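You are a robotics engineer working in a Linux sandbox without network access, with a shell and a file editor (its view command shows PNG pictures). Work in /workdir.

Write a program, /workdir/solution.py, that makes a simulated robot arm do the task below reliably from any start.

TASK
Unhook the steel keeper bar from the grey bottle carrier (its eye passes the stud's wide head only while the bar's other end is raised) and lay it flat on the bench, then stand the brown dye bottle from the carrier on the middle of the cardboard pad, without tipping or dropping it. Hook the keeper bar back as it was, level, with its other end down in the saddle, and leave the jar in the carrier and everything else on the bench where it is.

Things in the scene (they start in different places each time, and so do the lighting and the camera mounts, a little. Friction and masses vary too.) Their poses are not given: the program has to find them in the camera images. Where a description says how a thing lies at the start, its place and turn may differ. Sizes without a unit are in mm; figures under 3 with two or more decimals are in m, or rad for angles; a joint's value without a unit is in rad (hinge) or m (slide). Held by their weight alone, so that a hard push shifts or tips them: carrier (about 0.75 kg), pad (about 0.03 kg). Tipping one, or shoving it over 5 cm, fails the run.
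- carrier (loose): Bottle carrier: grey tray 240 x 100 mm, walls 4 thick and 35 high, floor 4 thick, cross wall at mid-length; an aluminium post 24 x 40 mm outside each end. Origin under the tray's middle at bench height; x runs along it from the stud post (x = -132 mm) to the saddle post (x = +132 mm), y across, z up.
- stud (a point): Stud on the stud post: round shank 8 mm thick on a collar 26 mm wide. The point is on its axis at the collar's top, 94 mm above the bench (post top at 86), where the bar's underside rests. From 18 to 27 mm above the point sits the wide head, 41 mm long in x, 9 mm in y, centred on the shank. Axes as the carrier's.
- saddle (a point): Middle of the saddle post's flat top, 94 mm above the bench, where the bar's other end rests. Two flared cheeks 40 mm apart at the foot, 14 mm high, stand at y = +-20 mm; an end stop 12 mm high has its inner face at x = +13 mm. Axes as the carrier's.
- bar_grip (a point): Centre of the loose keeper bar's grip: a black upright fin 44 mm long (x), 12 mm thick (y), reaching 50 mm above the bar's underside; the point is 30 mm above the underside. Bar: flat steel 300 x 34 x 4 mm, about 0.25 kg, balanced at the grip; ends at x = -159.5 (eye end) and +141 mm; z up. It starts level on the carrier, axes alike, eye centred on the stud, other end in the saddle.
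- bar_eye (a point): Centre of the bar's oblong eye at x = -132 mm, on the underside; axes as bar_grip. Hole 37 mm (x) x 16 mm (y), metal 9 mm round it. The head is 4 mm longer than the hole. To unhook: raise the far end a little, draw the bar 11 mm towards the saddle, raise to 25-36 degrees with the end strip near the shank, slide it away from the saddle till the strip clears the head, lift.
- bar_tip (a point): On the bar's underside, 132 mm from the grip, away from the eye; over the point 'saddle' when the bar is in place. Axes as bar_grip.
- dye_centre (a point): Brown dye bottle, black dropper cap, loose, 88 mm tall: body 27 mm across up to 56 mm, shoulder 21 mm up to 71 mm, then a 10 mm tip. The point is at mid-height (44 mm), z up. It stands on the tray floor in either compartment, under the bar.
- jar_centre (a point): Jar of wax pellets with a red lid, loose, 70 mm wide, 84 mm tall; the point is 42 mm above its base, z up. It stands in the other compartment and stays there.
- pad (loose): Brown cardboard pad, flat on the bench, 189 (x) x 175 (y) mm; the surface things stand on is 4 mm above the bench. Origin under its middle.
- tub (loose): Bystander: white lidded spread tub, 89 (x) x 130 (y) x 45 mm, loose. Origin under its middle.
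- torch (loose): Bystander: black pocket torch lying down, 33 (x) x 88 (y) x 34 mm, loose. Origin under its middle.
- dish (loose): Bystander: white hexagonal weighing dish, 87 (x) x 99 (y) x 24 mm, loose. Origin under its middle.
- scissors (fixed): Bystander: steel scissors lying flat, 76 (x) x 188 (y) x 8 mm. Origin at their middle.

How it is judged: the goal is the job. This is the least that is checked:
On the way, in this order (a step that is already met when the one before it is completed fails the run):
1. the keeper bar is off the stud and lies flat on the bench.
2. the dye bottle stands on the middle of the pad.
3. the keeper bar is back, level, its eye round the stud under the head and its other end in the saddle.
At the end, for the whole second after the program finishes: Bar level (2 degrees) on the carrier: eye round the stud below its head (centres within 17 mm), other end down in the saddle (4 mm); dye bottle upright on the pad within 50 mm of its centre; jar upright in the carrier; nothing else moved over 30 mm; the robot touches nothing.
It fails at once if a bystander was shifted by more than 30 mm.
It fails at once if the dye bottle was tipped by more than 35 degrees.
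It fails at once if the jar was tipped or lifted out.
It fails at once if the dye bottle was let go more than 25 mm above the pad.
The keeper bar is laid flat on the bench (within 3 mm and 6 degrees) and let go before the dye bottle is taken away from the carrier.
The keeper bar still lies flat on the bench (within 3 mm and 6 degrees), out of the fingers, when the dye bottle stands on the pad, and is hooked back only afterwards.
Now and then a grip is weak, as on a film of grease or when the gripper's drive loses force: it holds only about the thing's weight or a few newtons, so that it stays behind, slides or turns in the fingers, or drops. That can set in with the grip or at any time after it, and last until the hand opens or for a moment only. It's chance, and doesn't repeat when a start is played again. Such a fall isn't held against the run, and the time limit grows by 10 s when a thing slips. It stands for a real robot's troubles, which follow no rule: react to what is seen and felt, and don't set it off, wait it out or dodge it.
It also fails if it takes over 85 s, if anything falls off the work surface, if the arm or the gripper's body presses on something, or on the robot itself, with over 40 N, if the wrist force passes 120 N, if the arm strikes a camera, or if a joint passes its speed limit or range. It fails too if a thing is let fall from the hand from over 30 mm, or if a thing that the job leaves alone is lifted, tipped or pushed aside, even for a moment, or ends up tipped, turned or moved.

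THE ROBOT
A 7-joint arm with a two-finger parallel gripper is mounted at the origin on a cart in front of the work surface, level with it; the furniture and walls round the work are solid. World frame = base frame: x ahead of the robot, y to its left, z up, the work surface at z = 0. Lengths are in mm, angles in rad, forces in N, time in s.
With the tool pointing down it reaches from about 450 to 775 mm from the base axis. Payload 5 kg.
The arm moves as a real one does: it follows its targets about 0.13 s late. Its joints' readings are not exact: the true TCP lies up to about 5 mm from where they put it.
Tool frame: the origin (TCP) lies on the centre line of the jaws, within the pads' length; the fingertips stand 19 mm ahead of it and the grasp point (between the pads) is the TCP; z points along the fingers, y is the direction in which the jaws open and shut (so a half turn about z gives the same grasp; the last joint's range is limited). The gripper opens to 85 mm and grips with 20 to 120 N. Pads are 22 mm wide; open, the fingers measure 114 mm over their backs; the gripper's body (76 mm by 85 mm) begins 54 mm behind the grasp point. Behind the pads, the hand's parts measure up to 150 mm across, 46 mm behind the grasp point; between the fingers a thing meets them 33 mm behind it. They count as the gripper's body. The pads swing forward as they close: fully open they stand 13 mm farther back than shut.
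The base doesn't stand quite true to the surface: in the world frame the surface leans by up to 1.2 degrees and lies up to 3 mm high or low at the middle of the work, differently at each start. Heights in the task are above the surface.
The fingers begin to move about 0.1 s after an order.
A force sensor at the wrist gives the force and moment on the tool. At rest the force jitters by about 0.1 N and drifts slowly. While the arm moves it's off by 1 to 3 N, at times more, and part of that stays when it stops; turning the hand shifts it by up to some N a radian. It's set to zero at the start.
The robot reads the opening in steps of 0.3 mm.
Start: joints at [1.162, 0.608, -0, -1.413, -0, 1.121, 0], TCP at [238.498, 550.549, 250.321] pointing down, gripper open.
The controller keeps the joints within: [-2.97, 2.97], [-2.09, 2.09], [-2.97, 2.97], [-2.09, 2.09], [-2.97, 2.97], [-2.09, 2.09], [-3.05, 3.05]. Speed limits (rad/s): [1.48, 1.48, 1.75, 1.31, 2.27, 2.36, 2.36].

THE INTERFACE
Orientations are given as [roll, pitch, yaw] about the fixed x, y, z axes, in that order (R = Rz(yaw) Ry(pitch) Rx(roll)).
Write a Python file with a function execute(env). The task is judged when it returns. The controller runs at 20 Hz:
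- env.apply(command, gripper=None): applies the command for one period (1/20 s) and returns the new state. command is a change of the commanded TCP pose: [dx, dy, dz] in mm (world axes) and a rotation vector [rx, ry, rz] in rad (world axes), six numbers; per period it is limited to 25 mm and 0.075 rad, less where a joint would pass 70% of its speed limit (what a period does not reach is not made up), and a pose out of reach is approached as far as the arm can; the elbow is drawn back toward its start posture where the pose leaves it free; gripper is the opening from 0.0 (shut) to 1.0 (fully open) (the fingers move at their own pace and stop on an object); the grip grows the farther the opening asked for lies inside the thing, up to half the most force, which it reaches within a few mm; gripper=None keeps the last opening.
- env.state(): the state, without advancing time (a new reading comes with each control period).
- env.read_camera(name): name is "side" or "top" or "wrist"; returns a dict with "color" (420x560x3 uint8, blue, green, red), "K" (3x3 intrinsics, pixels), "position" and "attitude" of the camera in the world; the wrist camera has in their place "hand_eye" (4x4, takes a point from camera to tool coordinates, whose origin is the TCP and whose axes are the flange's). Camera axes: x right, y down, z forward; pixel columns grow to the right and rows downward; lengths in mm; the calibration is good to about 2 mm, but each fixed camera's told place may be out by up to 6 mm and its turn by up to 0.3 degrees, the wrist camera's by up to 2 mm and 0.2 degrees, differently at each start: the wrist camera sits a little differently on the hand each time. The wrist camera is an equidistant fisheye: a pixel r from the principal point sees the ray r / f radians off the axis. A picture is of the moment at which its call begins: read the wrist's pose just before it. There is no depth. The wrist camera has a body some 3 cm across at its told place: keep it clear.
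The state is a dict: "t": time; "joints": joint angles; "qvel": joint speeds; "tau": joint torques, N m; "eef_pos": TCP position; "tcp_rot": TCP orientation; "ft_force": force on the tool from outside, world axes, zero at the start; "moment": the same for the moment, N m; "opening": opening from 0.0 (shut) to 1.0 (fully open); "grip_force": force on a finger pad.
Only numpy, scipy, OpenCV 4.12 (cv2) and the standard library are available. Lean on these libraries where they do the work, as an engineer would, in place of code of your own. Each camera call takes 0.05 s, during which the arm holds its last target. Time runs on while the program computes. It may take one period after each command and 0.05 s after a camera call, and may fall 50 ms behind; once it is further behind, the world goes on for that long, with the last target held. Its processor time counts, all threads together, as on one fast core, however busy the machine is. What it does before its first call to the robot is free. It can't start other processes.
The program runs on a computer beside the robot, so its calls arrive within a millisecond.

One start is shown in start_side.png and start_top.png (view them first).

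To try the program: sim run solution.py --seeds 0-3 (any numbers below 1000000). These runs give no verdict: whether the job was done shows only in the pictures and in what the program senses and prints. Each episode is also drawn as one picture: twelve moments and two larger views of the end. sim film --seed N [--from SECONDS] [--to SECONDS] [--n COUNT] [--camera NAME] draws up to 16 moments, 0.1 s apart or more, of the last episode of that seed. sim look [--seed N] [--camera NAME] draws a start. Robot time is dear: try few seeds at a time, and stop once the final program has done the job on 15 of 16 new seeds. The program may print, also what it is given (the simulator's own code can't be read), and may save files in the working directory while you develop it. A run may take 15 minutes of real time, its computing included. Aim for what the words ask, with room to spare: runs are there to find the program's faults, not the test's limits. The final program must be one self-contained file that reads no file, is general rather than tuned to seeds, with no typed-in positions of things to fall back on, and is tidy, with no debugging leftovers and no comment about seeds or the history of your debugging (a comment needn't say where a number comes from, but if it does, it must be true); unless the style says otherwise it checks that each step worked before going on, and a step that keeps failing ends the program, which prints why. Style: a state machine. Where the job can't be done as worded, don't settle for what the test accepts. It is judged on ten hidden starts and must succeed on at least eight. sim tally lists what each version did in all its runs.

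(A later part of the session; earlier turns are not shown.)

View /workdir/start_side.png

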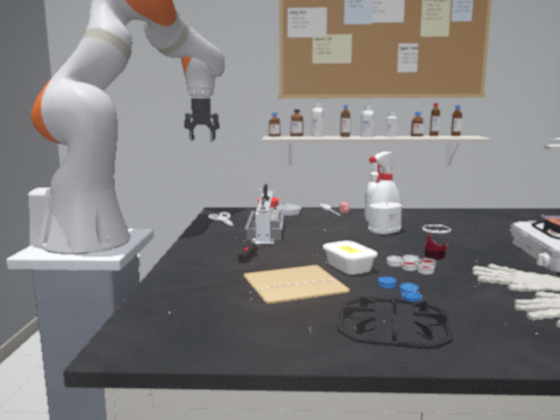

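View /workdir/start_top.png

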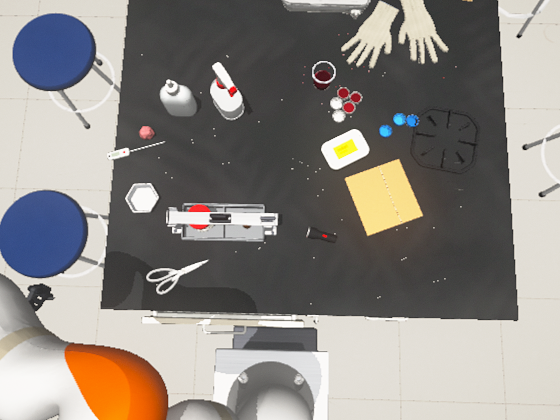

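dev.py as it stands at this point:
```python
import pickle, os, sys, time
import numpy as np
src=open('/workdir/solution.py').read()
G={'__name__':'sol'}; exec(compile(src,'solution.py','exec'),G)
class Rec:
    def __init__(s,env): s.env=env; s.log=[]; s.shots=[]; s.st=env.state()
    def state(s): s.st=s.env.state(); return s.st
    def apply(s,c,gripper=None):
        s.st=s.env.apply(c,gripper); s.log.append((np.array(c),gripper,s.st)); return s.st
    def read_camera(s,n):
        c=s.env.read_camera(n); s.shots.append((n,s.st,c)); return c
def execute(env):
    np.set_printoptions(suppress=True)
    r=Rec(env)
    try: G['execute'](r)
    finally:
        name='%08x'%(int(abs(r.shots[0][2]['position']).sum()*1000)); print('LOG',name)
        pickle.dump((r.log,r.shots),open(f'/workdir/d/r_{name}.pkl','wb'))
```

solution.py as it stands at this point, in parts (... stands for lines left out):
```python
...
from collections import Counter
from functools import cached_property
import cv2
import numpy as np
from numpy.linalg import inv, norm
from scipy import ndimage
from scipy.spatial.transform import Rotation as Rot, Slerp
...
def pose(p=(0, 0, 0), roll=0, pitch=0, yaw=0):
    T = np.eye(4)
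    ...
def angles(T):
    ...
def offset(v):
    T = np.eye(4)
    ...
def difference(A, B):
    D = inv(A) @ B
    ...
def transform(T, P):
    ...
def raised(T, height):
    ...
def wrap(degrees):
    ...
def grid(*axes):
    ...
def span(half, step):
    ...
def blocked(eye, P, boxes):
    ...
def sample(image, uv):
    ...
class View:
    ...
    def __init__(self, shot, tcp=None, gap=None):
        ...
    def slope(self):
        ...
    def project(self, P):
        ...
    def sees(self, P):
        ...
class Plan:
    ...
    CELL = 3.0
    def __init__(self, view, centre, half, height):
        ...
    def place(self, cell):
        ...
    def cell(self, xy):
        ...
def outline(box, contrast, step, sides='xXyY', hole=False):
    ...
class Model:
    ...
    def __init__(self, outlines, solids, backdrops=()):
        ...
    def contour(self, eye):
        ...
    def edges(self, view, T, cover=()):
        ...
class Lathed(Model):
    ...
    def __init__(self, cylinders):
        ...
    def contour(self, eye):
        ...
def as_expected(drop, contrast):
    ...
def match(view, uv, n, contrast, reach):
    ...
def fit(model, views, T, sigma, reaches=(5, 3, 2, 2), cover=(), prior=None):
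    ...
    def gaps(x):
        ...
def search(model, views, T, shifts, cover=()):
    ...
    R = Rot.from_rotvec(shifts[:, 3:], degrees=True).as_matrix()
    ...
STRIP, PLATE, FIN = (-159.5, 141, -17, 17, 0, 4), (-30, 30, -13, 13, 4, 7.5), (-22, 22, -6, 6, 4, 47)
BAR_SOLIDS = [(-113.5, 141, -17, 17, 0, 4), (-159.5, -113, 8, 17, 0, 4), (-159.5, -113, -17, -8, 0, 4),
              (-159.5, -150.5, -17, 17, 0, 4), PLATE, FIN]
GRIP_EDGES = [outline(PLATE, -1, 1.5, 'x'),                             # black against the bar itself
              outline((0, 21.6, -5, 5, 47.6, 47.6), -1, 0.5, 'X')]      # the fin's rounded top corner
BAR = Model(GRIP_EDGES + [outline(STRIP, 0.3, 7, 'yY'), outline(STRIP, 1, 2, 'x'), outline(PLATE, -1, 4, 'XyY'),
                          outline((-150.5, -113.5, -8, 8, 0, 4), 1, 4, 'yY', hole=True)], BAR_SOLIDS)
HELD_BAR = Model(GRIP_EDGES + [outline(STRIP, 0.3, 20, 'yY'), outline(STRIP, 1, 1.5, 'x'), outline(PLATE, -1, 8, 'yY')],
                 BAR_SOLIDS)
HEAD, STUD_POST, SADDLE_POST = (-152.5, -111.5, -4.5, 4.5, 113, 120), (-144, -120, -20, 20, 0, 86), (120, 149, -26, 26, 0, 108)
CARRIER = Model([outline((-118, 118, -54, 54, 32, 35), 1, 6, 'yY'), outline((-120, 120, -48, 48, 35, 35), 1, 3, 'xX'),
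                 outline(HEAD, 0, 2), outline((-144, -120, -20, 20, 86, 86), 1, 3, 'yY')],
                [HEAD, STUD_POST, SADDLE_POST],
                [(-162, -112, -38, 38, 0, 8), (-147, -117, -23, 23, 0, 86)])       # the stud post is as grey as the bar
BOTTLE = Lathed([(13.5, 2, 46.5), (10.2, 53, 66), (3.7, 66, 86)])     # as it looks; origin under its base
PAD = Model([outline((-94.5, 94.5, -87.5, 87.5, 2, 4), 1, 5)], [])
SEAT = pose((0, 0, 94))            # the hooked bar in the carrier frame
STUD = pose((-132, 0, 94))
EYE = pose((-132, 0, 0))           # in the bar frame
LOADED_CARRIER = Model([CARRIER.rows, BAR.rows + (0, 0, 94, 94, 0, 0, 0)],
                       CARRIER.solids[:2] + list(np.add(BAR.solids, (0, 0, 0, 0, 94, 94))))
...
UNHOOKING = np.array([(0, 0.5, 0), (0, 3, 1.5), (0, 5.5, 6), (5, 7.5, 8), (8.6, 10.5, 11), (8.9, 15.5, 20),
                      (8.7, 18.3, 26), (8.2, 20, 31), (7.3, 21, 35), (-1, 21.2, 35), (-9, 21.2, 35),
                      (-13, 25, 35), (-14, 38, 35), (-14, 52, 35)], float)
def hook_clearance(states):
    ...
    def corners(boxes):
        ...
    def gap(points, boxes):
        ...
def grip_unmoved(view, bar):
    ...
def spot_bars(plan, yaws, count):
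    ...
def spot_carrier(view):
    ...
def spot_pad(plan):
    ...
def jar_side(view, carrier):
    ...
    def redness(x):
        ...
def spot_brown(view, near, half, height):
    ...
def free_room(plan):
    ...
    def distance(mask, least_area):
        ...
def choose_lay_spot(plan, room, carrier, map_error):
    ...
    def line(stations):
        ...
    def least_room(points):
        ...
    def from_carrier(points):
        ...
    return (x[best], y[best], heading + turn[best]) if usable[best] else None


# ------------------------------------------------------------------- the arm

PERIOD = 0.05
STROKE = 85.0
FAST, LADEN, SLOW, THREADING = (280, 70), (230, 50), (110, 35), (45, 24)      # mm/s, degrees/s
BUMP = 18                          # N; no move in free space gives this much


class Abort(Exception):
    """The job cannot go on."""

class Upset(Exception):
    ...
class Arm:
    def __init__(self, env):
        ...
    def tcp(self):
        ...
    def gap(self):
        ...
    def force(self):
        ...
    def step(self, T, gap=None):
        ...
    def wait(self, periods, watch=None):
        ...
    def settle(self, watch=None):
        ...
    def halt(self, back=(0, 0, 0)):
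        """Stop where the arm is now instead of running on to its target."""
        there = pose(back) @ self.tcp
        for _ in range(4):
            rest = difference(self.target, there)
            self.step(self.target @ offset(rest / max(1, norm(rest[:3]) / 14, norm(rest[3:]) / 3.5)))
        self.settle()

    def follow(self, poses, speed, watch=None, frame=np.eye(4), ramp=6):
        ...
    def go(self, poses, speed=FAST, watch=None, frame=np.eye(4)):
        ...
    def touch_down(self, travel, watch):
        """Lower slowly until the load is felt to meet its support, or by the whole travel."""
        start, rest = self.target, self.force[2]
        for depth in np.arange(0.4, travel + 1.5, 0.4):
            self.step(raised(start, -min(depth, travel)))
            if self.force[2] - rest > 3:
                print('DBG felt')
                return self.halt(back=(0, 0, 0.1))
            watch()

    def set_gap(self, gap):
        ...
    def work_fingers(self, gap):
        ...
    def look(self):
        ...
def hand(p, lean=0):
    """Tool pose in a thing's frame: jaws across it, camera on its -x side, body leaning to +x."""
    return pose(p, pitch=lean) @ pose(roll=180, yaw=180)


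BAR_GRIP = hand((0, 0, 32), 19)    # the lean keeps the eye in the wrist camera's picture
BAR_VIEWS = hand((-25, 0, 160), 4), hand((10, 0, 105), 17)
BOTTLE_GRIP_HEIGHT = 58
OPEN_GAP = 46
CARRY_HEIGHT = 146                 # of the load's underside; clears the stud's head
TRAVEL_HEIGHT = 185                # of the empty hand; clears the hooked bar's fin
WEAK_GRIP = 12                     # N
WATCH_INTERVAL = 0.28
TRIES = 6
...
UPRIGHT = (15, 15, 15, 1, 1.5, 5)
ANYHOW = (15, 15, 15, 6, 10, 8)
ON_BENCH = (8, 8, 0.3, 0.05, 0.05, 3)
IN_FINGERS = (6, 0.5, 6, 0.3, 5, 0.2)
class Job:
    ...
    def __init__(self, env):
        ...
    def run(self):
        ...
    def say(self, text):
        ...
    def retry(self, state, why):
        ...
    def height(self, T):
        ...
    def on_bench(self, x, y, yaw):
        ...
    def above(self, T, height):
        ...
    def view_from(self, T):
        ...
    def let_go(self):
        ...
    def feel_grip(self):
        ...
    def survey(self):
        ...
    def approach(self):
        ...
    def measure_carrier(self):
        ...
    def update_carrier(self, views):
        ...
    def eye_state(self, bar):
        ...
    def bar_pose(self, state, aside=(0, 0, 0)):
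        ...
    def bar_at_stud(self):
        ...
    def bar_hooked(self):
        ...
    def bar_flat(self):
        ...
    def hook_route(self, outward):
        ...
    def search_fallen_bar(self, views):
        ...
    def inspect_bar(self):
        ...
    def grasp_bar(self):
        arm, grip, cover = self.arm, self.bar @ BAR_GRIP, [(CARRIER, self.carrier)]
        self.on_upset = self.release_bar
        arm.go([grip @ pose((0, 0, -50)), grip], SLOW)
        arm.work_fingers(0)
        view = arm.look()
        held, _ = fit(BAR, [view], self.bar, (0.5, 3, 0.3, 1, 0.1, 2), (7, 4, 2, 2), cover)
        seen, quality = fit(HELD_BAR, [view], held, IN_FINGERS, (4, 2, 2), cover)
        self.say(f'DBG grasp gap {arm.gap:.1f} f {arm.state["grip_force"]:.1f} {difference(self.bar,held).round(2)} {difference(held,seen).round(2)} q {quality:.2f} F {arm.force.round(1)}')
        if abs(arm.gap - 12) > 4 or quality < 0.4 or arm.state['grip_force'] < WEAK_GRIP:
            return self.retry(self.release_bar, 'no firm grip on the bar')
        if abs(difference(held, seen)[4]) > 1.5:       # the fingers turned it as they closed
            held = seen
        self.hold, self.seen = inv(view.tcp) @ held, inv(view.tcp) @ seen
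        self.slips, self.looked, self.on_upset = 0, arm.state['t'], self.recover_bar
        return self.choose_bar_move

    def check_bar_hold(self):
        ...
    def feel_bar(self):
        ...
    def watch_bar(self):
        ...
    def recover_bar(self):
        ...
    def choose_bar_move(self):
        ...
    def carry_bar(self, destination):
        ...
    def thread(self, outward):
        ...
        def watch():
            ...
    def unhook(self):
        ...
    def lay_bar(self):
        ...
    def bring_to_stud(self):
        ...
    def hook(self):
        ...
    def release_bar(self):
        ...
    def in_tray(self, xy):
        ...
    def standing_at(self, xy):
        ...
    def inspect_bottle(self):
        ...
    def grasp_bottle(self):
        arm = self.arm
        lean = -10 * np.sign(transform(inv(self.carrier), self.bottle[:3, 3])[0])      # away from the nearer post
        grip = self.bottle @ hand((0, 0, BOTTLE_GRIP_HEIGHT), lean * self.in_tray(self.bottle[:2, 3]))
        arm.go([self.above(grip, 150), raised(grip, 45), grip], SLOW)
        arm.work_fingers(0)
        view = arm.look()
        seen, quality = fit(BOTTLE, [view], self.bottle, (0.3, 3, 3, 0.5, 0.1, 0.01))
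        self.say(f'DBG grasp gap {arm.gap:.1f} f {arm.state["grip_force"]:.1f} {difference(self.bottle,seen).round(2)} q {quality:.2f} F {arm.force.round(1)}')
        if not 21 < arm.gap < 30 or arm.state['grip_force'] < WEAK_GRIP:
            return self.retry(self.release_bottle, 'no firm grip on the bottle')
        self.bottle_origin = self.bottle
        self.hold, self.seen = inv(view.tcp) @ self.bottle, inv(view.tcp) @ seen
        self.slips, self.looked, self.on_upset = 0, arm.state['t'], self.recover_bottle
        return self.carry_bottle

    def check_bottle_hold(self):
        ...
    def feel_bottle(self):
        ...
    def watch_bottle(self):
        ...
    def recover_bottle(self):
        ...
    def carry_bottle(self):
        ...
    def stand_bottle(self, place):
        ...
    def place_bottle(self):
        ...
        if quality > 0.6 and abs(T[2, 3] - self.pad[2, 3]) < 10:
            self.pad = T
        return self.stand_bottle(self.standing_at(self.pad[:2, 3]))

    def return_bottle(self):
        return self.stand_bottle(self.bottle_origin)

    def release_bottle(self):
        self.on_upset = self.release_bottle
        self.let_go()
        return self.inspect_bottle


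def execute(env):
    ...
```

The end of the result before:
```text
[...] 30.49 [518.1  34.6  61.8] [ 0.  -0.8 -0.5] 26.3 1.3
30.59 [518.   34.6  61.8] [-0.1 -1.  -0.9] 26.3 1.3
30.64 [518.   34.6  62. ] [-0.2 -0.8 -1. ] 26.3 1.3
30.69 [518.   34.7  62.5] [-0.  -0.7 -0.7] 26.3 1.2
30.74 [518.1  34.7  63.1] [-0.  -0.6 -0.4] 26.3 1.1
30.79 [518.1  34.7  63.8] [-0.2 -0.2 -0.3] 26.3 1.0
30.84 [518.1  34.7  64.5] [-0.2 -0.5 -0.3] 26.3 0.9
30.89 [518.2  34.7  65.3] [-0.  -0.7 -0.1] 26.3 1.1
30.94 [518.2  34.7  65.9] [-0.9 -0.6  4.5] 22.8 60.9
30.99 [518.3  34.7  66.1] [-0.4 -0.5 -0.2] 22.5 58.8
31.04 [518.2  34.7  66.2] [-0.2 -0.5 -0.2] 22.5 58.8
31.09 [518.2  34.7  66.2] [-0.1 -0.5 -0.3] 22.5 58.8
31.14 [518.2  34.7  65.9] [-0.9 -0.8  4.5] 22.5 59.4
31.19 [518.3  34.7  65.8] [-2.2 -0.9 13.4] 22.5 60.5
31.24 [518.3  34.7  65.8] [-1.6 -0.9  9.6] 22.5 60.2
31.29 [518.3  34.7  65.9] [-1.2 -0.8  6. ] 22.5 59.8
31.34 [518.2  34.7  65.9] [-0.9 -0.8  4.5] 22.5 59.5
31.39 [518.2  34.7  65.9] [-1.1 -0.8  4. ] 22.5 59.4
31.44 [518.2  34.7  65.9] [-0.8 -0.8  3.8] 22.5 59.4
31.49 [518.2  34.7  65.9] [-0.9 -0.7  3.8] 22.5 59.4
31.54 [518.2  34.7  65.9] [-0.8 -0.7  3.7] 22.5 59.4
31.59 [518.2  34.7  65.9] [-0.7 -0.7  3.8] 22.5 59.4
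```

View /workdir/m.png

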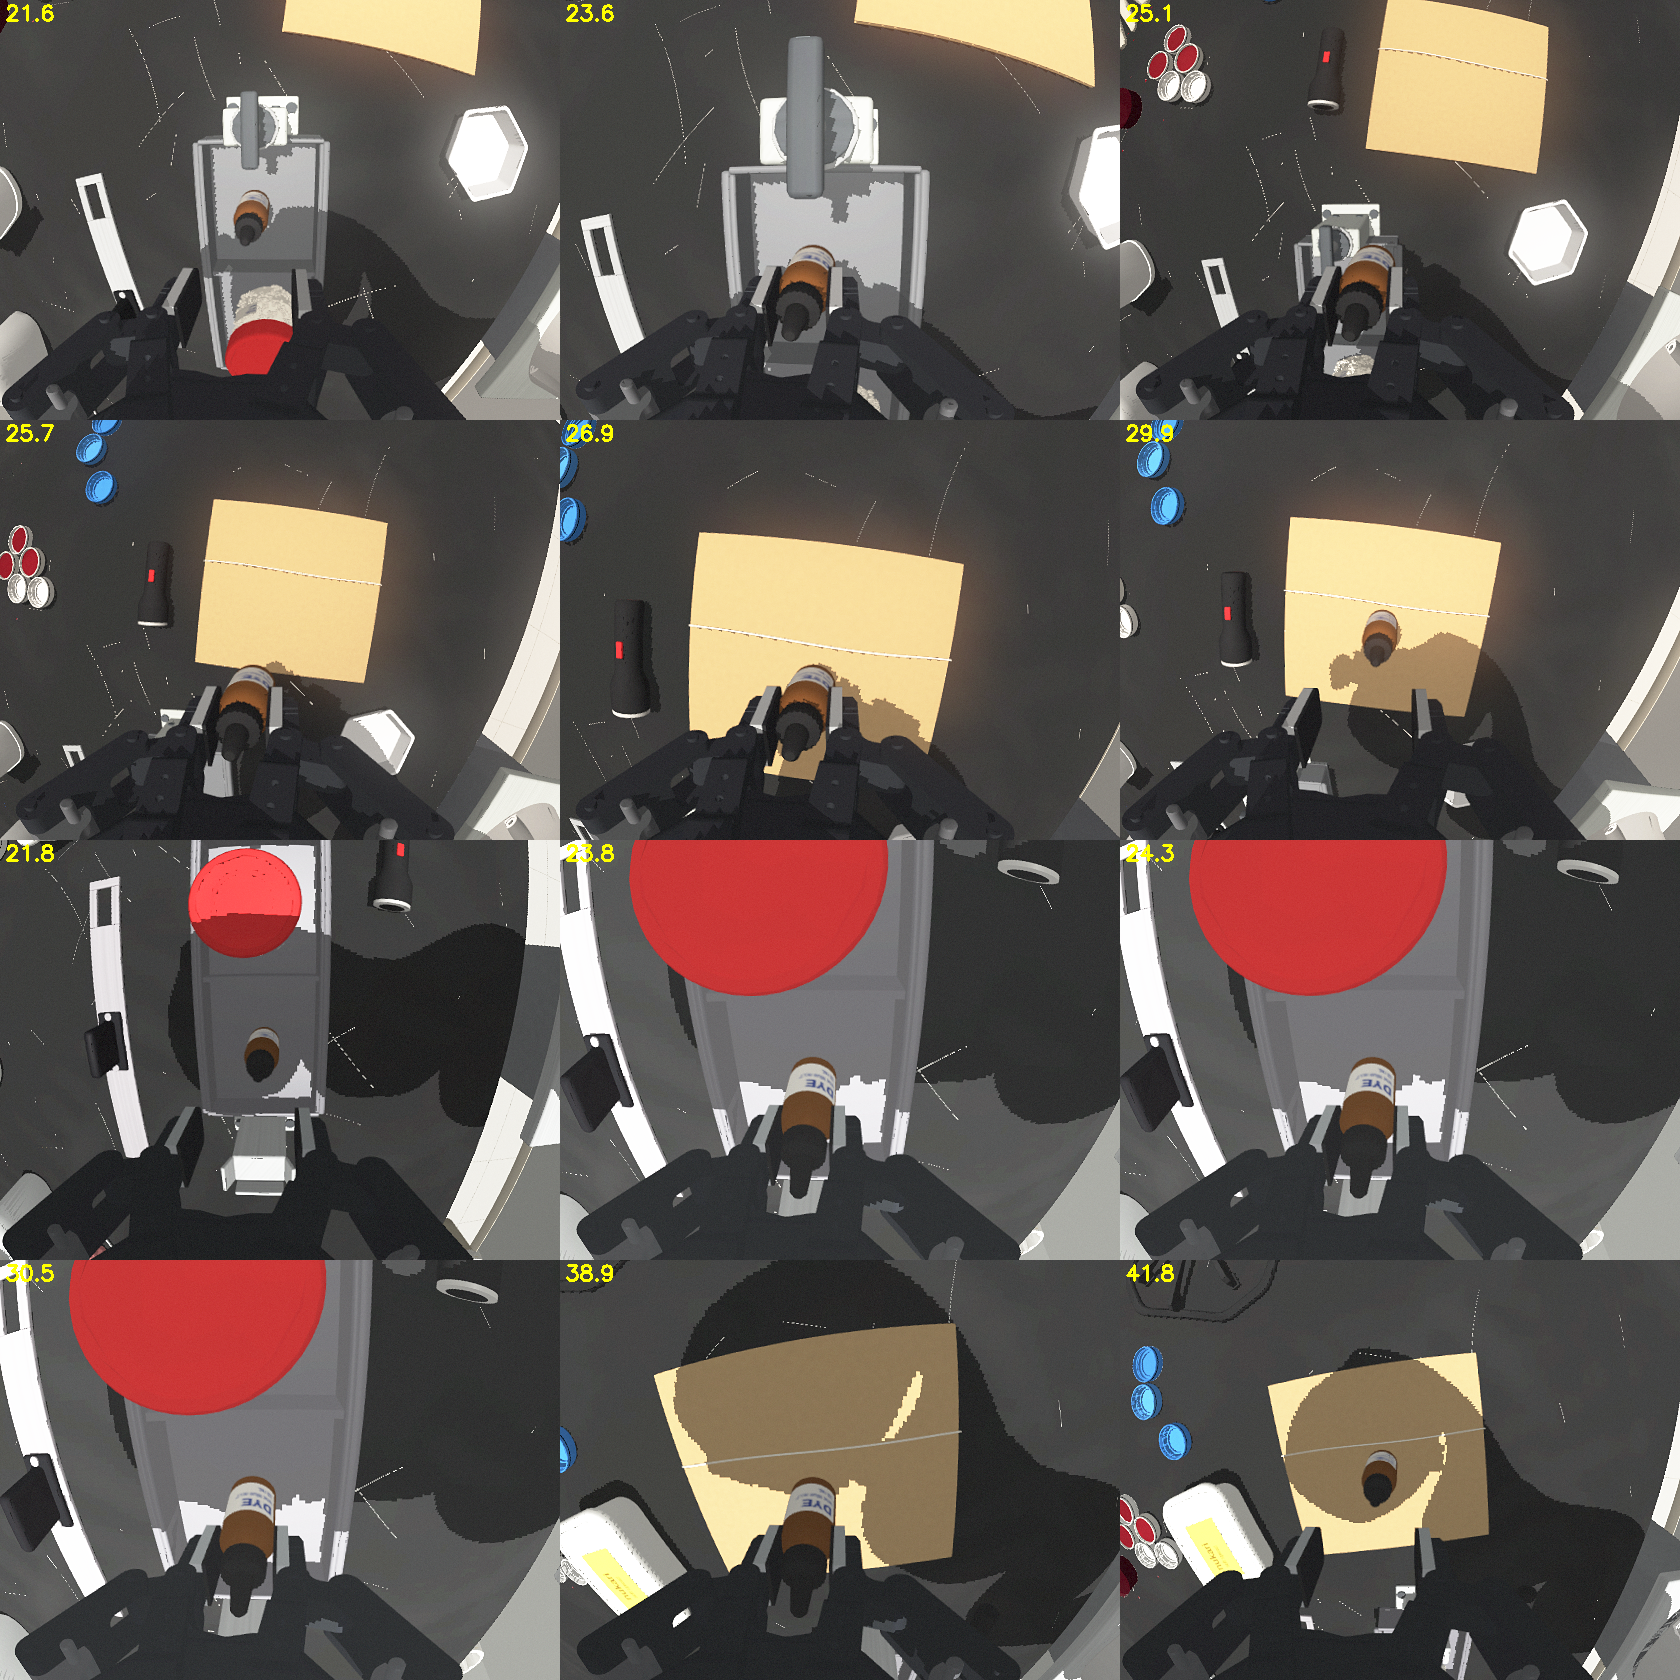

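```bash
cd /workdir; python3 - <<'E'
s=open('solution.py').read()
s=s.replace("BOTTLE_GRIP_HEIGHT = 58","BOTTLE_GRIP_HEIGHT = 55")
s=s.replace("FAST, LADEN, SLOW, THREADING = (280, 70), (230, 50), (110, 35), (45, 24)","FAST, LADEN, SLOW, THREADING = (260, 70), (220, 50), (110, 35), (45, 24)")
s=s.replace("""norm(rest[3:]) / 3.5)))
        self.settle()
""","""norm(rest[3:]) / 3.5)))
        self.settle()
        self.target = self.tcp
""")
s=s.replace("""        for depth in np.arange(0.4, travel + 1.5, 0.4):""","""        for depth in np.arange(0.5, travel + 1.5, 0.5):""")
a=s.index("        view = arm.look()\n        seen, quality = fit(BOTTLE"); b=s.index("    def release_bottle")
s=s[:a]+'''        self.say(f'DBG grasp gap {arm.gap:.1f} f {arm.state["grip_force"]:.1f} F {arm.force.round(1)}')
        if not 21 < arm.gap < 30 or arm.state['grip_force'] < WEAK_GRIP:
            return self.retry(self.release_bottle, 'no firm grip on the bottle')
        self.bottle_origin, self.hold = self.bottle, inv(arm.tcp) @ self.bottle
        self.slips, self.sag, self.held_gap, self.on_upset = 0, 0, arm.gap, self.recover_bottle
        arm.follow([raised(self.bottle, 15)], THREADING, self.feel_bottle, self.hold, ramp=2)
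        return self.carry_bottle

    def feel_bottle(self):
        """The bottle narrows upwards, so the fingers close further when it slides down."""
        if self.arm.gap < 5:
            raise Upset('the bottle left the fingers')
        self.bottle = self.arm.tcp @ self.hold
        self.feel_grip()
        if self.arm.gap < self.held_gap - 1.4:
            raise Upset('the bottle slid in the fingers')

    def recover_bottle(self):
        """After an upset: allow for how far the bottle may have slid and make for the nearest support."""
        gap = self.arm.gap
        if gap < 5:
            return self.release_bottle
        gripped_top = 56 if gap > 22 else 71 if gap > 14 else 88
        self.sag, self.held_gap = gripped_top - (BOTTLE_GRIP_HEIGHT - 19), min(gap, self.held_gap)
        self.bottle = self.arm.tcp @ self.hold
        return self.return_bottle if norm((self.bottle - self.bottle_origin)[:2, 3]) < 15 else self.carry_bottle

    def carry_bottle(self):
        goal = raised(self.standing_at(self.pad[:2, 3]), 25 + self.sag)
        if norm((goal - self.bottle)[:2, 3]) > 25:
            route = [self.above(T, CARRY_HEIGHT + self.sag) for T in (self.bottle, goal)]
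            self.arm.go(route + [goal], LADEN, self.feel_bottle, self.hold)
        elif self.bottle[2, 3] > goal[2, 3]:
            self.arm.go([goal], SLOW, self.feel_bottle, self.hold)
        return self.place_bottle

    def stand_bottle(self, place, overshoot):
        """Set the bottle down by feel, from as high as it may hang."""
        start = min(self.bottle[2, 3] - place[2, 3], self.sag + 9)
        self.arm.go([raised(place, start)], SLOW, self.feel_bottle, self.hold)
        self.arm.touch_down(start + overshoot, self.feel_bottle)
        self.bottle = self.arm.tcp @ self.hold
        self.say(f'DBG touch {difference(place,self.bottle).round(1)} {self.arm.force.round(1)}')
        return self.release_bottle

    def place_bottle(self):
        view, cover = self.arm.look(), [(BOTTLE, self.bottle)]
        T = search(PAD, [view], self.pad, grid(span(20, 2.5), span(20, 2.5), 0, 0, 0, span(3, 3)), cover)
        T, quality = fit(PAD, [view], T, (10, 10, 5, 0.3, 0.3, 5), (7, 5, 3, 2), cover)
        self.say(f'DBG pad {difference(self.pad,T).round(1)} q {quality:.2f}')
        if quality > 0.6 and abs(T[2, 3] - self.pad[2, 3]) < 10:
            self.pad = T
        return self.stand_bottle(self.standing_at(self.pad[:2, 3]), 3)

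    def return_bottle(self):
        return self.stand_bottle(self.bottle_origin, 0.5)

'''+s[b:]
open('solution.py','w').write(s)
E
cat > dev.py <<'E'
import pickle, os, sys, time, json
import numpy as np
src=open('/workdir/solution.py').read()
G={'__name__':'sol'}; exec(compile(src,'solution.py','exec'),G)
INJ=json.load(open('/workdir/inj.json'))   # log name -> [[state, delay, gap, periods], ...]
class Rec:
    def __init__(s,env): s.env=env; s.log=[]; s.shots=[]; s.st=env.state(); s.g=1.; s.inj=[]; s.at=None; s.left=0; s.name=None
    def state(s): s.st=s.env.state(); return s.st
    def apply(s,c,gripper=None):
        if gripper is not None: s.g=gripper
        g=s.g
        if s.at is not None and s.st['t']>=s.at:
            s.at=None; _,_,s.gap,s.left=s.inj.pop(0); print('INJECT',round(s.st['t'],2),s.gap,s.left)
        if s.left>0:
            s.left-=1; g=max(g,s.gap/85)
            if s.g>0: s.left=0
        s.st=s.env.apply(c,g); s.log.append((np.array(c),gripper,s.st)); return s.st
    def read_camera(s,n):
        c=s.env.read_camera(n); s.shots.append((n,s.st,c))
        if s.name is None: s.name='%08x'%(int(abs(c['position']).sum()*1000)); s.inj=INJ.get(s.name,[])
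        return c
def execute(env):
    np.set_printoptions(suppress=True)
    r=Rec(env); say=G['Job'].say
    def spy(job,text):
        say(job,text)
        if r.inj and r.at is None and text==r.inj[0][0]: r.at=r.st['t']+r.inj[0][1]
    G['Job'].say=spy
    try: G['execute'](r)
    finally:
        G['Job'].say=say; print('LOG',r.name)
        pickle.dump((r.log,r.shots),open(f'/workdir/d/r_{r.name}.pkl','wb'))
E
echo '{}' > inj.json
cat > brief.sh <<'E'
grep -vE "s  (survey|approach|measure_carrier|grasp_bar|choose_bar_move|release_bar|inspect_bar|inspect_bottle|grasp_bottle|release_bottle|carry_bottle|place_bottle)$|DBG felt|printed:|drawn" "$1"
E
sim run dev.py --seeds 5-12 > o.txt; sh brief.sh o.txt
```

```text
seed 5: ran (55.42 s, 0.27 s of it while the program computed)
  peaks (forces smoothed over 0.04 s; joint_speed as a share of its limit): {'wrist_N': 56.11, 'joint_speed': 0.61}
      4.4 s  DBG carrier [576.1 184.8   2.8] [ 0.12 -1.13 80.23] q 0.90 [ 4.4  0.3  2.8  0.1 -1.1  0.4]
      6.6 s  DBG grasp gap 11.2 f 58.6 [-0.06  0.07  0.13  0.02  0.06 -0.12] [ 0.07 -0.04 -1.04  0.02  0.65 -0.  ] q 1.00 F [ 1.  -0.7  2.8]
      6.6 s  unhook
     11.0 s  lay_bar
     16.0 s  DBG touch [-0.   0.1 -0.4  0.   0.  -0. ] [-0.8 -0.4  5.5]
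     18.9 s  DBG inspect [-0.18 -0.31 -1.1  -0.5   0.58  0.04] q 0.99 [-33.1 -94.1  -0.6 155.6  -0.5  16. ]
     20.6 s  DBG upd carrier [-0.11 -0.01  0.13 -0.   -0.    0.04] q 0.88
     20.6 s  DBG bottle [-0.9  5.6  0.   0.  -0.1  0. ] q 0.99
     22.6 s  DBG grasp gap 24.2 f 58.4 F [-1.3 -1.8  8.1]
     23.1 s  the grip went weak
     23.1 s  recover_bottle
     23.1 s  return_bottle
     24.0 s  DBG touch [ 0.4 -0.4  2.6 -0.1 -0.   0. ] [-7.6 -4.1 45. ]
    DBG miss [ 0.72  0.6   1.6  -0.07  0.05  0.02]
     26.1 s  DBG upd carrier [-0.07  0.05  0.06 -0.   -0.   -0.01] q 0.75
     26.1 s  DBG bottle [-0.1  0.9 -0.1  0.  -0.1 -0. ] q 0.99
     28.1 s  DBG grasp gap 24.2 f 58.4 F [-1.5 -2.2  8.5]
     33.4 s  DBG pad [ 5.4 -8.9 -0.2 -0.   0.1  0.2] q 0.84
     35.2 s  DBG touch [-0.1  0.   3.1  0.   0.1 -0. ] [ 0.5 -1.   0. ]
     36.8 s  DBG bottle [ 1.2  0.1  0.1 -0.   0.1 -0. ] q 0.96
     40.8 s  DBG inspect [-0.08 -0.26 -0.83 -0.96  0.51 -0.05] q 0.98 [-32.9 -94.   -0.6 155.5  -1.   16. ]
     43.0 s  DBG grasp gap 11.2 f 58.5 [ 0.2   0.21  0.    0.01  0.03 -0.06] [ 0.22 -0.09 -1.6   0.03  0.77 -0.02] q 1.00 F [-0.1 -0.4  5.1]
     43.0 s  bring_to_stud
     46.1 s  DBG upd carrier [ 0.41 -0.46 -0.01  0.   -0.    0.08] q 0.97
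     46.8 s  hook
     54.0 s  DBG inspect [ 0.01  0.04 -0.74  1.37  0.32 -0.01] q 0.96 [ 0.   0.5 -0.3  0.1  1.4 -0. ]
     54.0 s  DBG upd carrier [-0.18  0.05  0.09  0.   -0.01 -0.18] q 0.84
     54.0 s  done
    LOG 001a6d73
seed 6: ran (46.97 s, 0.17 s of it while the program computed)
  peaks (forces smoothed over 0.04 s; joint_speed as a share of its limit): {'wrist_N': 37.05, 'joint_speed': 0.53}
      4.6 s  DBG carrier [612.1  48.7   4.2] [ 0.65 -0.31 84.44] q 0.93 [ 5.2  1.6  4.2  0.6 -0.3  0. ]
      6.8 s  DBG grasp gap 11.2 f 58.6 [ 0.    0.26  0.04  0.11  0.03 -0.03] [ 0.08 -0.03 -0.71  0.02  0.38  0.01] q 1.00 F [-0.8 -0.9  2.5]
      6.8 s  unhook
     11.2 s  lay_bar
     16.0 s  DBG touch [-0.  0. -0.  0.  0. -0.] [-1.2 -0.8  3.4]
     18.9 s  DBG inspect [ 0.01 -0.58 -0.98 -2.25  0.49  0.14] q 0.99 [-24.2 -93.8  -0.5 222.4  -2.2 -23.9]
     20.9 s  DBG upd carrier [-0.39 -0.23  0.24 -0.   -0.   -0.01] q 0.88
     20.9 s  DBG bottle [-10.1   5.6   0.1  -0.   -0.1  -0. ] q 0.88
     23.0 s  DBG grasp gap 23.9 f 58.4 F [-2.2 -1.5  7.7]
     26.8 s  DBG pad [ 2.1 -1.7  0.2  0.2  0.3  0. ] q 0.80
     28.6 s  DBG touch [ 0.  -0.   1.9 -0.  -0.  -0. ] [-1.8 -0.9  3.2]
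     30.2 s  DBG bottle [ 1.   0.2 -0.  -0.1  0.   0. ] q 0.87
     33.1 s  DBG inspect [-0.02 -0.18 -0.97 -1.47  0.45 -0.04] q 0.99 [-23.8 -94.   -0.5 222.6  -1.5 -23.9]
     35.2 s  DBG grasp gap 11.2 f 58.5 [0.13 0.39 0.05 0.12 0.03 0.04] [ 0.06 -0.03 -0.44  0.01  0.23 -0.02] q 1.00 F [-0.9 -0.5  5. ]
     35.2 s  bring_to_stud
     37.8 s  DBG upd carrier [-0.74 -0.09  0.14 -0.   -0.    0.03] q 0.97
     38.4 s  hook
     45.5 s  DBG inspect [ 0.07 -0.37 -2.02 -1.04  0.76 -0.09] q 0.97 [ 0.2  0.1 -0.7 -0.1 -1.  -0.1]
     45.5 s  DBG upd carrier [ 0.99  0.04 -0.01 -0.02 -0.01 -0.09] q 0.83
     45.5 s  done
    LOG 001af3ba
seed 7: ran (54.98 s, 0.38 s of it while the program computed)
  peaks (forces smoothed over 0.04 s; joint_speed as a share of its limit): {'wrist_N': 48.82, 'joint_speed': 0.55}
      4.5 s  DBG carrier [566.7 116.9   5.1] [-0.36 -1.35 77.67] q 0.90 [ 4.1  1.1  5.1 -0.4 -1.4  0.3]
      6.7 s  DBG grasp gap 11.2 f 58.8 [-0.13 -0.84  0.06  0.    0.04 -0.01] [ 0.09 -0.06 -0.93  0.01  0.5   0.01] q 1.00 F [-0.6 -0.2  3.1]
      6.7 s  unhook
     11.1 s  lay_bar
     16.3 s  DBG touch [-0.1  0.1 -0.4  0.   0.  -0. ] [-2.1  0.   4.8]
     19.2 s  DBG inspect [ 0.11 -0.23 -0.62 -0.79  0.46  0.13] q 0.99 [-18.  -93.9  -0.5 166.3  -0.8   0.1]
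     20.7 s  DBG upd carrier [-0.09 -0.62  0.16  0.   -0.01  0.05] q 0.57
     20.7 s  DBG bottle [ 8.9 -1.2  0.   0.  -0.1  0. ] q 0.85
     22.7 s  DBG grasp gap 24.2 f 58.4 F [-2.  -0.3  9.1]
     26.2 s  DBG pad [ 1.7 -4.1 -0.8  0.   0.   0.2] q 0.85
     28.0 s  DBG touch [-0.  -0.1  3.  -0.  -0.  -0. ] [-3.   0.1  8.6]
     29.6 s  DBG bottle [ 0.9 -0.8  0.1 -0.   0.1 -0. ] q 0.83
     33.0 s  DBG inspect [ 0.   -0.31 -1.46 -1.39  0.58 -0.06] q 0.98 [-17.7 -94.2  -0.7 167.   -1.4   0. ]
     35.3 s  DBG grasp gap 11.2 f 58.6 [-0.13 -0.88 -0.1  -0.21  0.01 -0.02] [ 0.13 -0.06 -1.14  0.03  0.54  0.01] q 1.00 F [-1.8 -0.2  5.8]
     35.3 s  bring_to_stud
     35.9 s  the grip went weak
     35.9 s  recover_bar
     35.9 s  DBG hold [  0.1   0.  -10.2   0.   -0.1   0. ] q 1.00 eye [-17.6 -83.9  -0.1 166.2  -0.2   0.1] F [-0.3 -0.3  1.3] g 16
     38.9 s  DBG inspect [-0.01 -0.12 -0.81 -0.69  0.53  0.13] q 0.98 [-17.6 -94.   -0.5 165.7  -0.9   0.2]
     41.1 s  DBG grasp gap 11.2 f 58.6 [-0.14 -0.79 -0.25 -0.07 -0.03 -0.01] [ 0.11 -0.07 -0.99  0.02  0.43  0.  ] q 1.00 F [-1.4 -0.3  5.4]
     41.1 s  bring_to_stud
     42.6 s  DBG hold [-0.3 -0.  -3.8  0.   0.3  0. ] q 1.00 eye [-19.2  59.4  11.3 107.7   0.4   0.1] F [ 0.4 -0.6 -3.3] g 63
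     43.1 s  the bar shifted in the fingers
     43.1 s  recover_bar
     43.1 s  bring_to_stud
     45.4 s  DBG upd carrier [-0.42  0.05  0.05 -0.    0.    0.03] q 0.81
     46.2 s  hook
     53.5 s  DBG inspect [ 0.18  0.17 -1.14  0.1   0.43  0.09] q 0.94 [ 0.2  0.4 -0.4  0.   0.1  0.1]
     53.5 s  DBG upd carrier [ 0.49  0.3  -0.04  0.   -0.01 -0.09] q 0.88
     53.5 s  done
    LOG 0019f4c9
seed 8: ran (50.32 s, 0.22 s of it while the program computed)
  peaks (forces smoothed over 0.04 s; joint_speed as a share of its limit): {'wrist_N': 45.42, 'joint_speed': 0.49}
      4.6 s  DBG carrier [601.9  64.7   0.6] [  0.32  -0.11 103.27] q 0.89 [ 5.5 -3.4  0.6  0.3 -0.1  0.1]
      6.8 s  DBG grasp gap 11.2 f 59.0 [-0.05 -0.94 -0.02  0.04  0.02 -0.09] [ 0.09 -0.06 -0.86  0.01  0.43 -0.01] q 1.00 F [0.6 2.1 1.9]
      6.8 s  unhook
     11.3 s  lay_bar
     16.4 s  DBG touch [-0.   0.1 -0.5  0.   0.  -0. ] [0.2 2.2 4.2]
     19.3 s  DBG inspect [-0.03 -0.14 -0.17 -0.4   0.19  0.09] q 0.98 [ -5.1 -94.2  -0.2 280.   -0.4 -39.9]
     21.3 s  DBG upd carrier [-0.32 -0.13  0.25 -0.    0.    0.02] q 0.88
     21.3 s  DBG bottle [-6.5 -3.9  0.1  0.  -0.1  0. ] q 0.87
     23.8 s  DBG grasp gap 24.2 f 58.4 F [-1.   1.3  8.2]
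     28.2 s  DBG pad [ 2.8 -2.8 -0.8 -0.1  0.  -0.2] q 0.95
     30.0 s  DBG touch [ 0.  -0.   2.8 -0.  -0.   0. ] [-0.3  1.7  2.7]
     31.6 s  DBG bottle [ 0.8 -1.   0.2  0.   0.1 -0. ] q 0.97
     34.6 s  DBG inspect [ 0.02 -0.14 -0.77 -0.63  0.26 -0.05] q 0.99 [ -4.7 -94.6  -0.3 280.1  -0.6 -40. ]
     36.7 s  DBG grasp gap 11.2 f 58.7 [ 0.16 -1.04  0.03  0.    0.03 -0.15] [ 0.1  -0.03 -0.8   0.02  0.4  -0.01] q 1.00 F [1.  2.4 4.9]
     36.7 s  bring_to_stud
     38.5 s  DBG hold [-1.6  0.  -4.8 -0.   0.6 -0. ] q 1.00 eye [-21.9  56.8  17.3 144.3   3.2 -21.2] F [ 1.8  2.7 -3.7] g 64
     39.0 s  the bar shifted in the fingers
     39.0 s  recover_bar
     39.0 s  bring_to_stud
     41.1 s  DBG upd carrier [-0.77  0.31  0.1   0.01 -0.    0.14] q 0.91
     41.7 s  hook
     48.9 s  DBG inspect [ 0.11  0.25 -1.86 -0.55  0.67  0.05] q 0.97 [ 0.1  0.2 -0.7  0.3 -0.6  0. ]
     48.9 s  DBG upd carrier [ 0.88 -0.4  -0.   -0.01 -0.02 -0.18] q 0.84
     48.9 s  done
    LOG 001a16a1
seed 9: ran (24.3 s, 0.15 s of it while the program computed)
  peaks (forces smoothed over 0.04 s; joint_speed as a share of its limit): {'wrist_N': 44.79, 'joint_speed': 0.55}
      4.5 s  DBG carrier [565.8 127.6  -0.7] [  0.81   0.29 102.95] q 0.85 [ 1.9  7.5 -0.7  0.8  0.3  0.4]
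      6.6 s  DBG grasp gap 11.2 f 58.3 [ 0.19  0.3   0.09  0.24  0.04 -0.13] [ 0.11 -0.01 -0.89  0.01  0.48  0.02] q 0.92 F [-1.1  0.   3. ]
      6.6 s  unhook
     11.0 s  lay_bar
     15.8 s  DBG touch [-0.1 -0.1 -0.5  0.   0.  -0. ] [-0.7 -0.9  3.8]
     18.8 s  DBG inspect [-0.45 -0.2  -1.39 -1.63  0.58  0.12] q 0.99 [ 13.5 -94.5  -0.6 174.9  -1.6  -7.9]
     20.4 s  DBG upd carrier [-0.12 -0.3   0.25 -0.   -0.   -0.08] q 0.88
     20.4 s  DBG bottle [-0.  0.  0.  0.  0. -0.] q 0.00
     20.4 s  the bottle is not seen standing
     20.9 s  DBG upd carrier [-0.18  0.1   0.19 -0.   -0.    0.03] q 0.88
     20.9 s  DBG bottle [-0. -0.  0.  0.  0.  0.] q 0.00
     20.9 s  the bottle is not seen standing
     21.4 s  DBG upd carrier [ 0.    0.01  0.16 -0.   -0.   -0.  ] q 0.88
     21.4 s  DBG bottle [-0.  0. -0. -0.  0.  0.] q 0.00
     21.4 s  the bottle is not seen standing
     21.9 s  DBG upd carrier [-0.04  0.02  0.13 -0.   -0.    0.01] q 0.88
     21.9 s  DBG bottle [-0. -0.  0. -0.  0.  0.] q 0.00
     21.9 s  the bottle is not seen standing
     22.4 s  DBG upd carrier [ 0.05  0.01  0.11 -0.   -0.    0.01] q 0.88
     22.4 s  DBG bottle [-0. -0.  0.  0.  0.  0.] q 0.00
     22.4 s  the bottle is not seen standing
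     22.9 s  DBG upd carrier [-0.    0.01  0.09 -0.   -0.    0.01] q 0.88
     22.9 s  DBG bottle [ 0.  0.  0.  0. -0. -0.] q 0.00
     22.9 s  the bottle is not seen standing
    Stopped: the bottle is not seen standing
    LOG 001a4126
seed 10: ran (50.73 s, 0.23 s of it while the program computed)
  peaks (forces smoothed over 0.04 s; joint_speed as a share of its limit): {'wrist_N': 35.87, 'joint_speed': 0.62}
      4.6 s  DBG carrier [595.3 138.3   2.4] [ 0.71 -0.48 74.12] q 0.89 [ 2.5 -0.6  2.4  0.7 -0.5  0.3]
      6.7 s  DBG grasp gap 11.2 f 58.7 [-0.16 -1.56 -0.1  -0.06  0.01  0.06] [ 0.17 -0.1  -1.62  0.01  0.79 -0.03] q 1.00 F [0.8 0.1 2.4]
      6.7 s  unhook
     11.2 s  lay_bar
     16.6 s  DBG touch [-0.   0.1 -0.2  0.   0.  -0. ] [ 0.2 -0.4  0.9]
     19.5 s  DBG inspect [-0.12 -0.65 -0.76 -1.07  0.43 -0.01] q 0.98 [-60.5 -93.9  -0.4 126.6  -1.1  16. ]
     21.3 s  DBG upd carrier [ 0.45 -0.5   0.25  0.   -0.02 -0.01] q 0.67
     21.3 s  DBG bottle [-2.1  6.7  0.2  0.  -0.  -0. ] q 0.86
     23.4 s  DBG grasp gap 24.2 f 58.5 F [-1.2  0.1  7.7]
     27.8 s  DBG pad [-6.7  3.  -0.1  0.   0.   0. ] q 0.82
     29.5 s  DBG touch [ 0.1  0.   3.8 -0.  -0.  -0. ] [ 0.3 -0.5  0.5]
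     31.1 s  DBG bottle [ 1.3 -1.5  0.2 -0.1  0.1 -0. ] q 0.83
     35.5 s  DBG inspect [ 0.01 -0.18 -0.55 -1.09  0.28 -0.  ] q 0.98 [-60.9 -94.1  -0.4 127.   -1.1  16. ]
     38.1 s  DBG grasp gap 11.2 f 58.4 [ 0.07 -1.58 -0.12 -0.11 -0.    0.01] [ 0.17 -0.07 -1.37  0.03  0.64 -0.01] q 1.00 F [0.3 0.7 4.9]
     38.1 s  bring_to_stud
     41.0 s  DBG upd carrier [-0.29 -0.04  0.13 -0.    0.    0.09] q 0.84
     42.1 s  hook
     49.4 s  DBG inspect [ 0.24 -0.26 -0.65 -1.33  0.1   0.06] q 0.93 [ 0.3 -0.  -0.1 -0.3 -1.3  0.1]
     49.4 s  DBG upd carrier [-0.19  0.17 -0.04  0.    0.   -0.13] q 0.84
     49.4 s  done
    LOG 001ae647
seed 11: ran (49.0 s, 0.3 s of it while the program computed)
  peaks (forces smoothed over 0.04 s; joint_speed as a share of its limit): {'wrist_N': 36.78, 'joint_speed': 0.55}
      4.8 s  DBG carrier [555.5  -8.9  -2.5] [-0.52 -0.13 68.55] q 0.92 [ 8.5 -7.7 -2.5 -0.5 -0.1  0.2]
      7.0 s  DBG grasp gap 11.2 f 58.3 [-0.09  0.25 -0.08  0.08  0.01 -0.07] [ 0.1  -0.05 -1.16 -0.01  0.56  0.01] q 0.98 F [0.1 1.4 4.1]
      7.0 s  unhook
     11.4 s  lay_bar
     16.7 s  DBG touch [-0.   0.1 -1.   0.   0.  -0. ] [-0.3  0.5  2.4]
     19.6 s  DBG inspect [ 0.17  0.03  0.05 -1.4  -0.04  0.08] q 0.98 [ 82.3 -95.    0.  233.6  -1.4 -15.9]
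     21.3 s  DBG upd carrier [ 0.18 -0.89  0.09  0.   -0.01  0.04] q 0.51
     21.3 s  DBG bottle [13.5  1.1  0.1 -0.   0.   0. ] q 0.99
     23.4 s  DBG grasp gap 24.2 f 58.3 F [-1.5  1.  10. ]
     26.7 s  DBG pad [ 1.6 -2.2  3.1  0.   0.   0.4] q 0.90
     28.8 s  DBG touch [ 0.  -0.  -1.2 -0.  -0.   0. ] [-1.5  1.8  5.2]
     30.5 s  DBG bottle [-0.4  0.5 -0.  -0.   0.   0. ] q 0.97
     34.0 s  DBG inspect [ 0.01 -0.16  0.08 -1.25  0.05  0.02] q 0.98 [ 82.2 -94.9  -0.1 234.4  -1.3 -15.9]
     36.6 s  DBG grasp gap 11.2 f 58.5 [-0.18  0.33 -0.1  -0.04 -0.   -0.06] [ 0.1  -0.08 -1.08  0.01  0.48 -0.03] q 1.00 F [-0.   1.3  5.2]
     36.6 s  bring_to_stud
     39.7 s  DBG upd carrier [ 0.3   0.47  0.11  0.01 -0.    0.22] q 0.89
     40.4 s  hook
     47.6 s  DBG inspect [ 0.14  0.13 -1.01 -1.08  0.44  0.05] q 0.98 [ 0.2  0.4 -0.4  0.1 -1.1  0.1]
     47.6 s  DBG upd carrier [-0.54  0.06  0.01 -0.   -0.   -0.29] q 0.81
     47.6 s  done
    LOG 001960e9
seed 12: ran (47.94 s, 0.29 s of it while the program computed)
  peaks (forces smoothed over 0.04 s; joint_speed as a share of its limit): {'wrist_N': 16.95, 'joint_speed': 0.47}
      4.5 s  DBG carrier [555.7 246.4   1.3] [-0.94  0.15 75.42] q 0.89 [-0.6 -0.8  1.3 -0.9  0.1  0.5]
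      6.7 s  DBG grasp gap 11.2 f 59.0 [ 0.02 -0.56  0.14 -0.08  0.05 -0.1 ] [ 0.05 -0.04 -0.44  0.01  0.29  0.01] q 1.00 F [0.2 0.2 2.5]
      6.7 s  unhook
     11.1 s  lay_bar
     16.2 s  DBG touch [-0.   0.   0.8  0.   0.   0. ] [-0.2 -0.1 -0.1]
     19.0 s  DBG inspect [-0.14 -0.37 -1.1  -1.05  0.43  0.11] q 0.99 [-234.5  -93.3   -0.4 -138.2   -1.     0.1]
     20.7 s  DBG upd carrier [-0.1  -0.57  0.08  0.   -0.   -0.07] q 0.57
     20.7 s  DBG bottle [12.   5.3 -0.   0.  -0.1 -0.1] q 0.84
     22.7 s  DBG grasp gap 23.9 f 58.4 F [-1.9  0.3  8.5]
     27.5 s  DBG pad [ 4.1 -2.1  0.  -0.   0.   0.5] q 0.97
     29.3 s  DBG touch [-0.  0.  3.  0.  0. -0.] [-0.5  0.9  2.4]
     30.9 s  DBG bottle [ 0.9 -0.5  0.1  0.   0.1 -0. ] q 0.87
     33.8 s  DBG inspect [-0.03 -0.09 -0.67 -0.8   0.35 -0.05] q 0.99 [-234.3  -93.3   -0.4 -138.    -0.8    0.1]
     35.9 s  DBG grasp gap 11.2 f 59.1 [ 0.21 -0.54  0.12 -0.33  0.05 -0.08] [ 0.21 -0.07 -1.45  0.02  0.75  0.01] q 1.00 F [-0.2  0.6  2.1]
     35.9 s  bring_to_stud
     38.8 s  DBG upd carrier [-0.41 -0.04  0.02  0.   -0.    0.03] q 0.94
     39.4 s  hook
     46.5 s  DBG inspect [ 0.03 -0.08 -0.64  0.64  0.4   0.03] q 0.96 [ 0.1  0.6 -0.4 -0.1  0.7  0. ]
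     46.5 s  DBG upd carrier [ 0.62  0.18  0.08  0.   -0.02 -0.02] q 0.83
     46.5 s  done
    LOG 0019cf60
8 run
```

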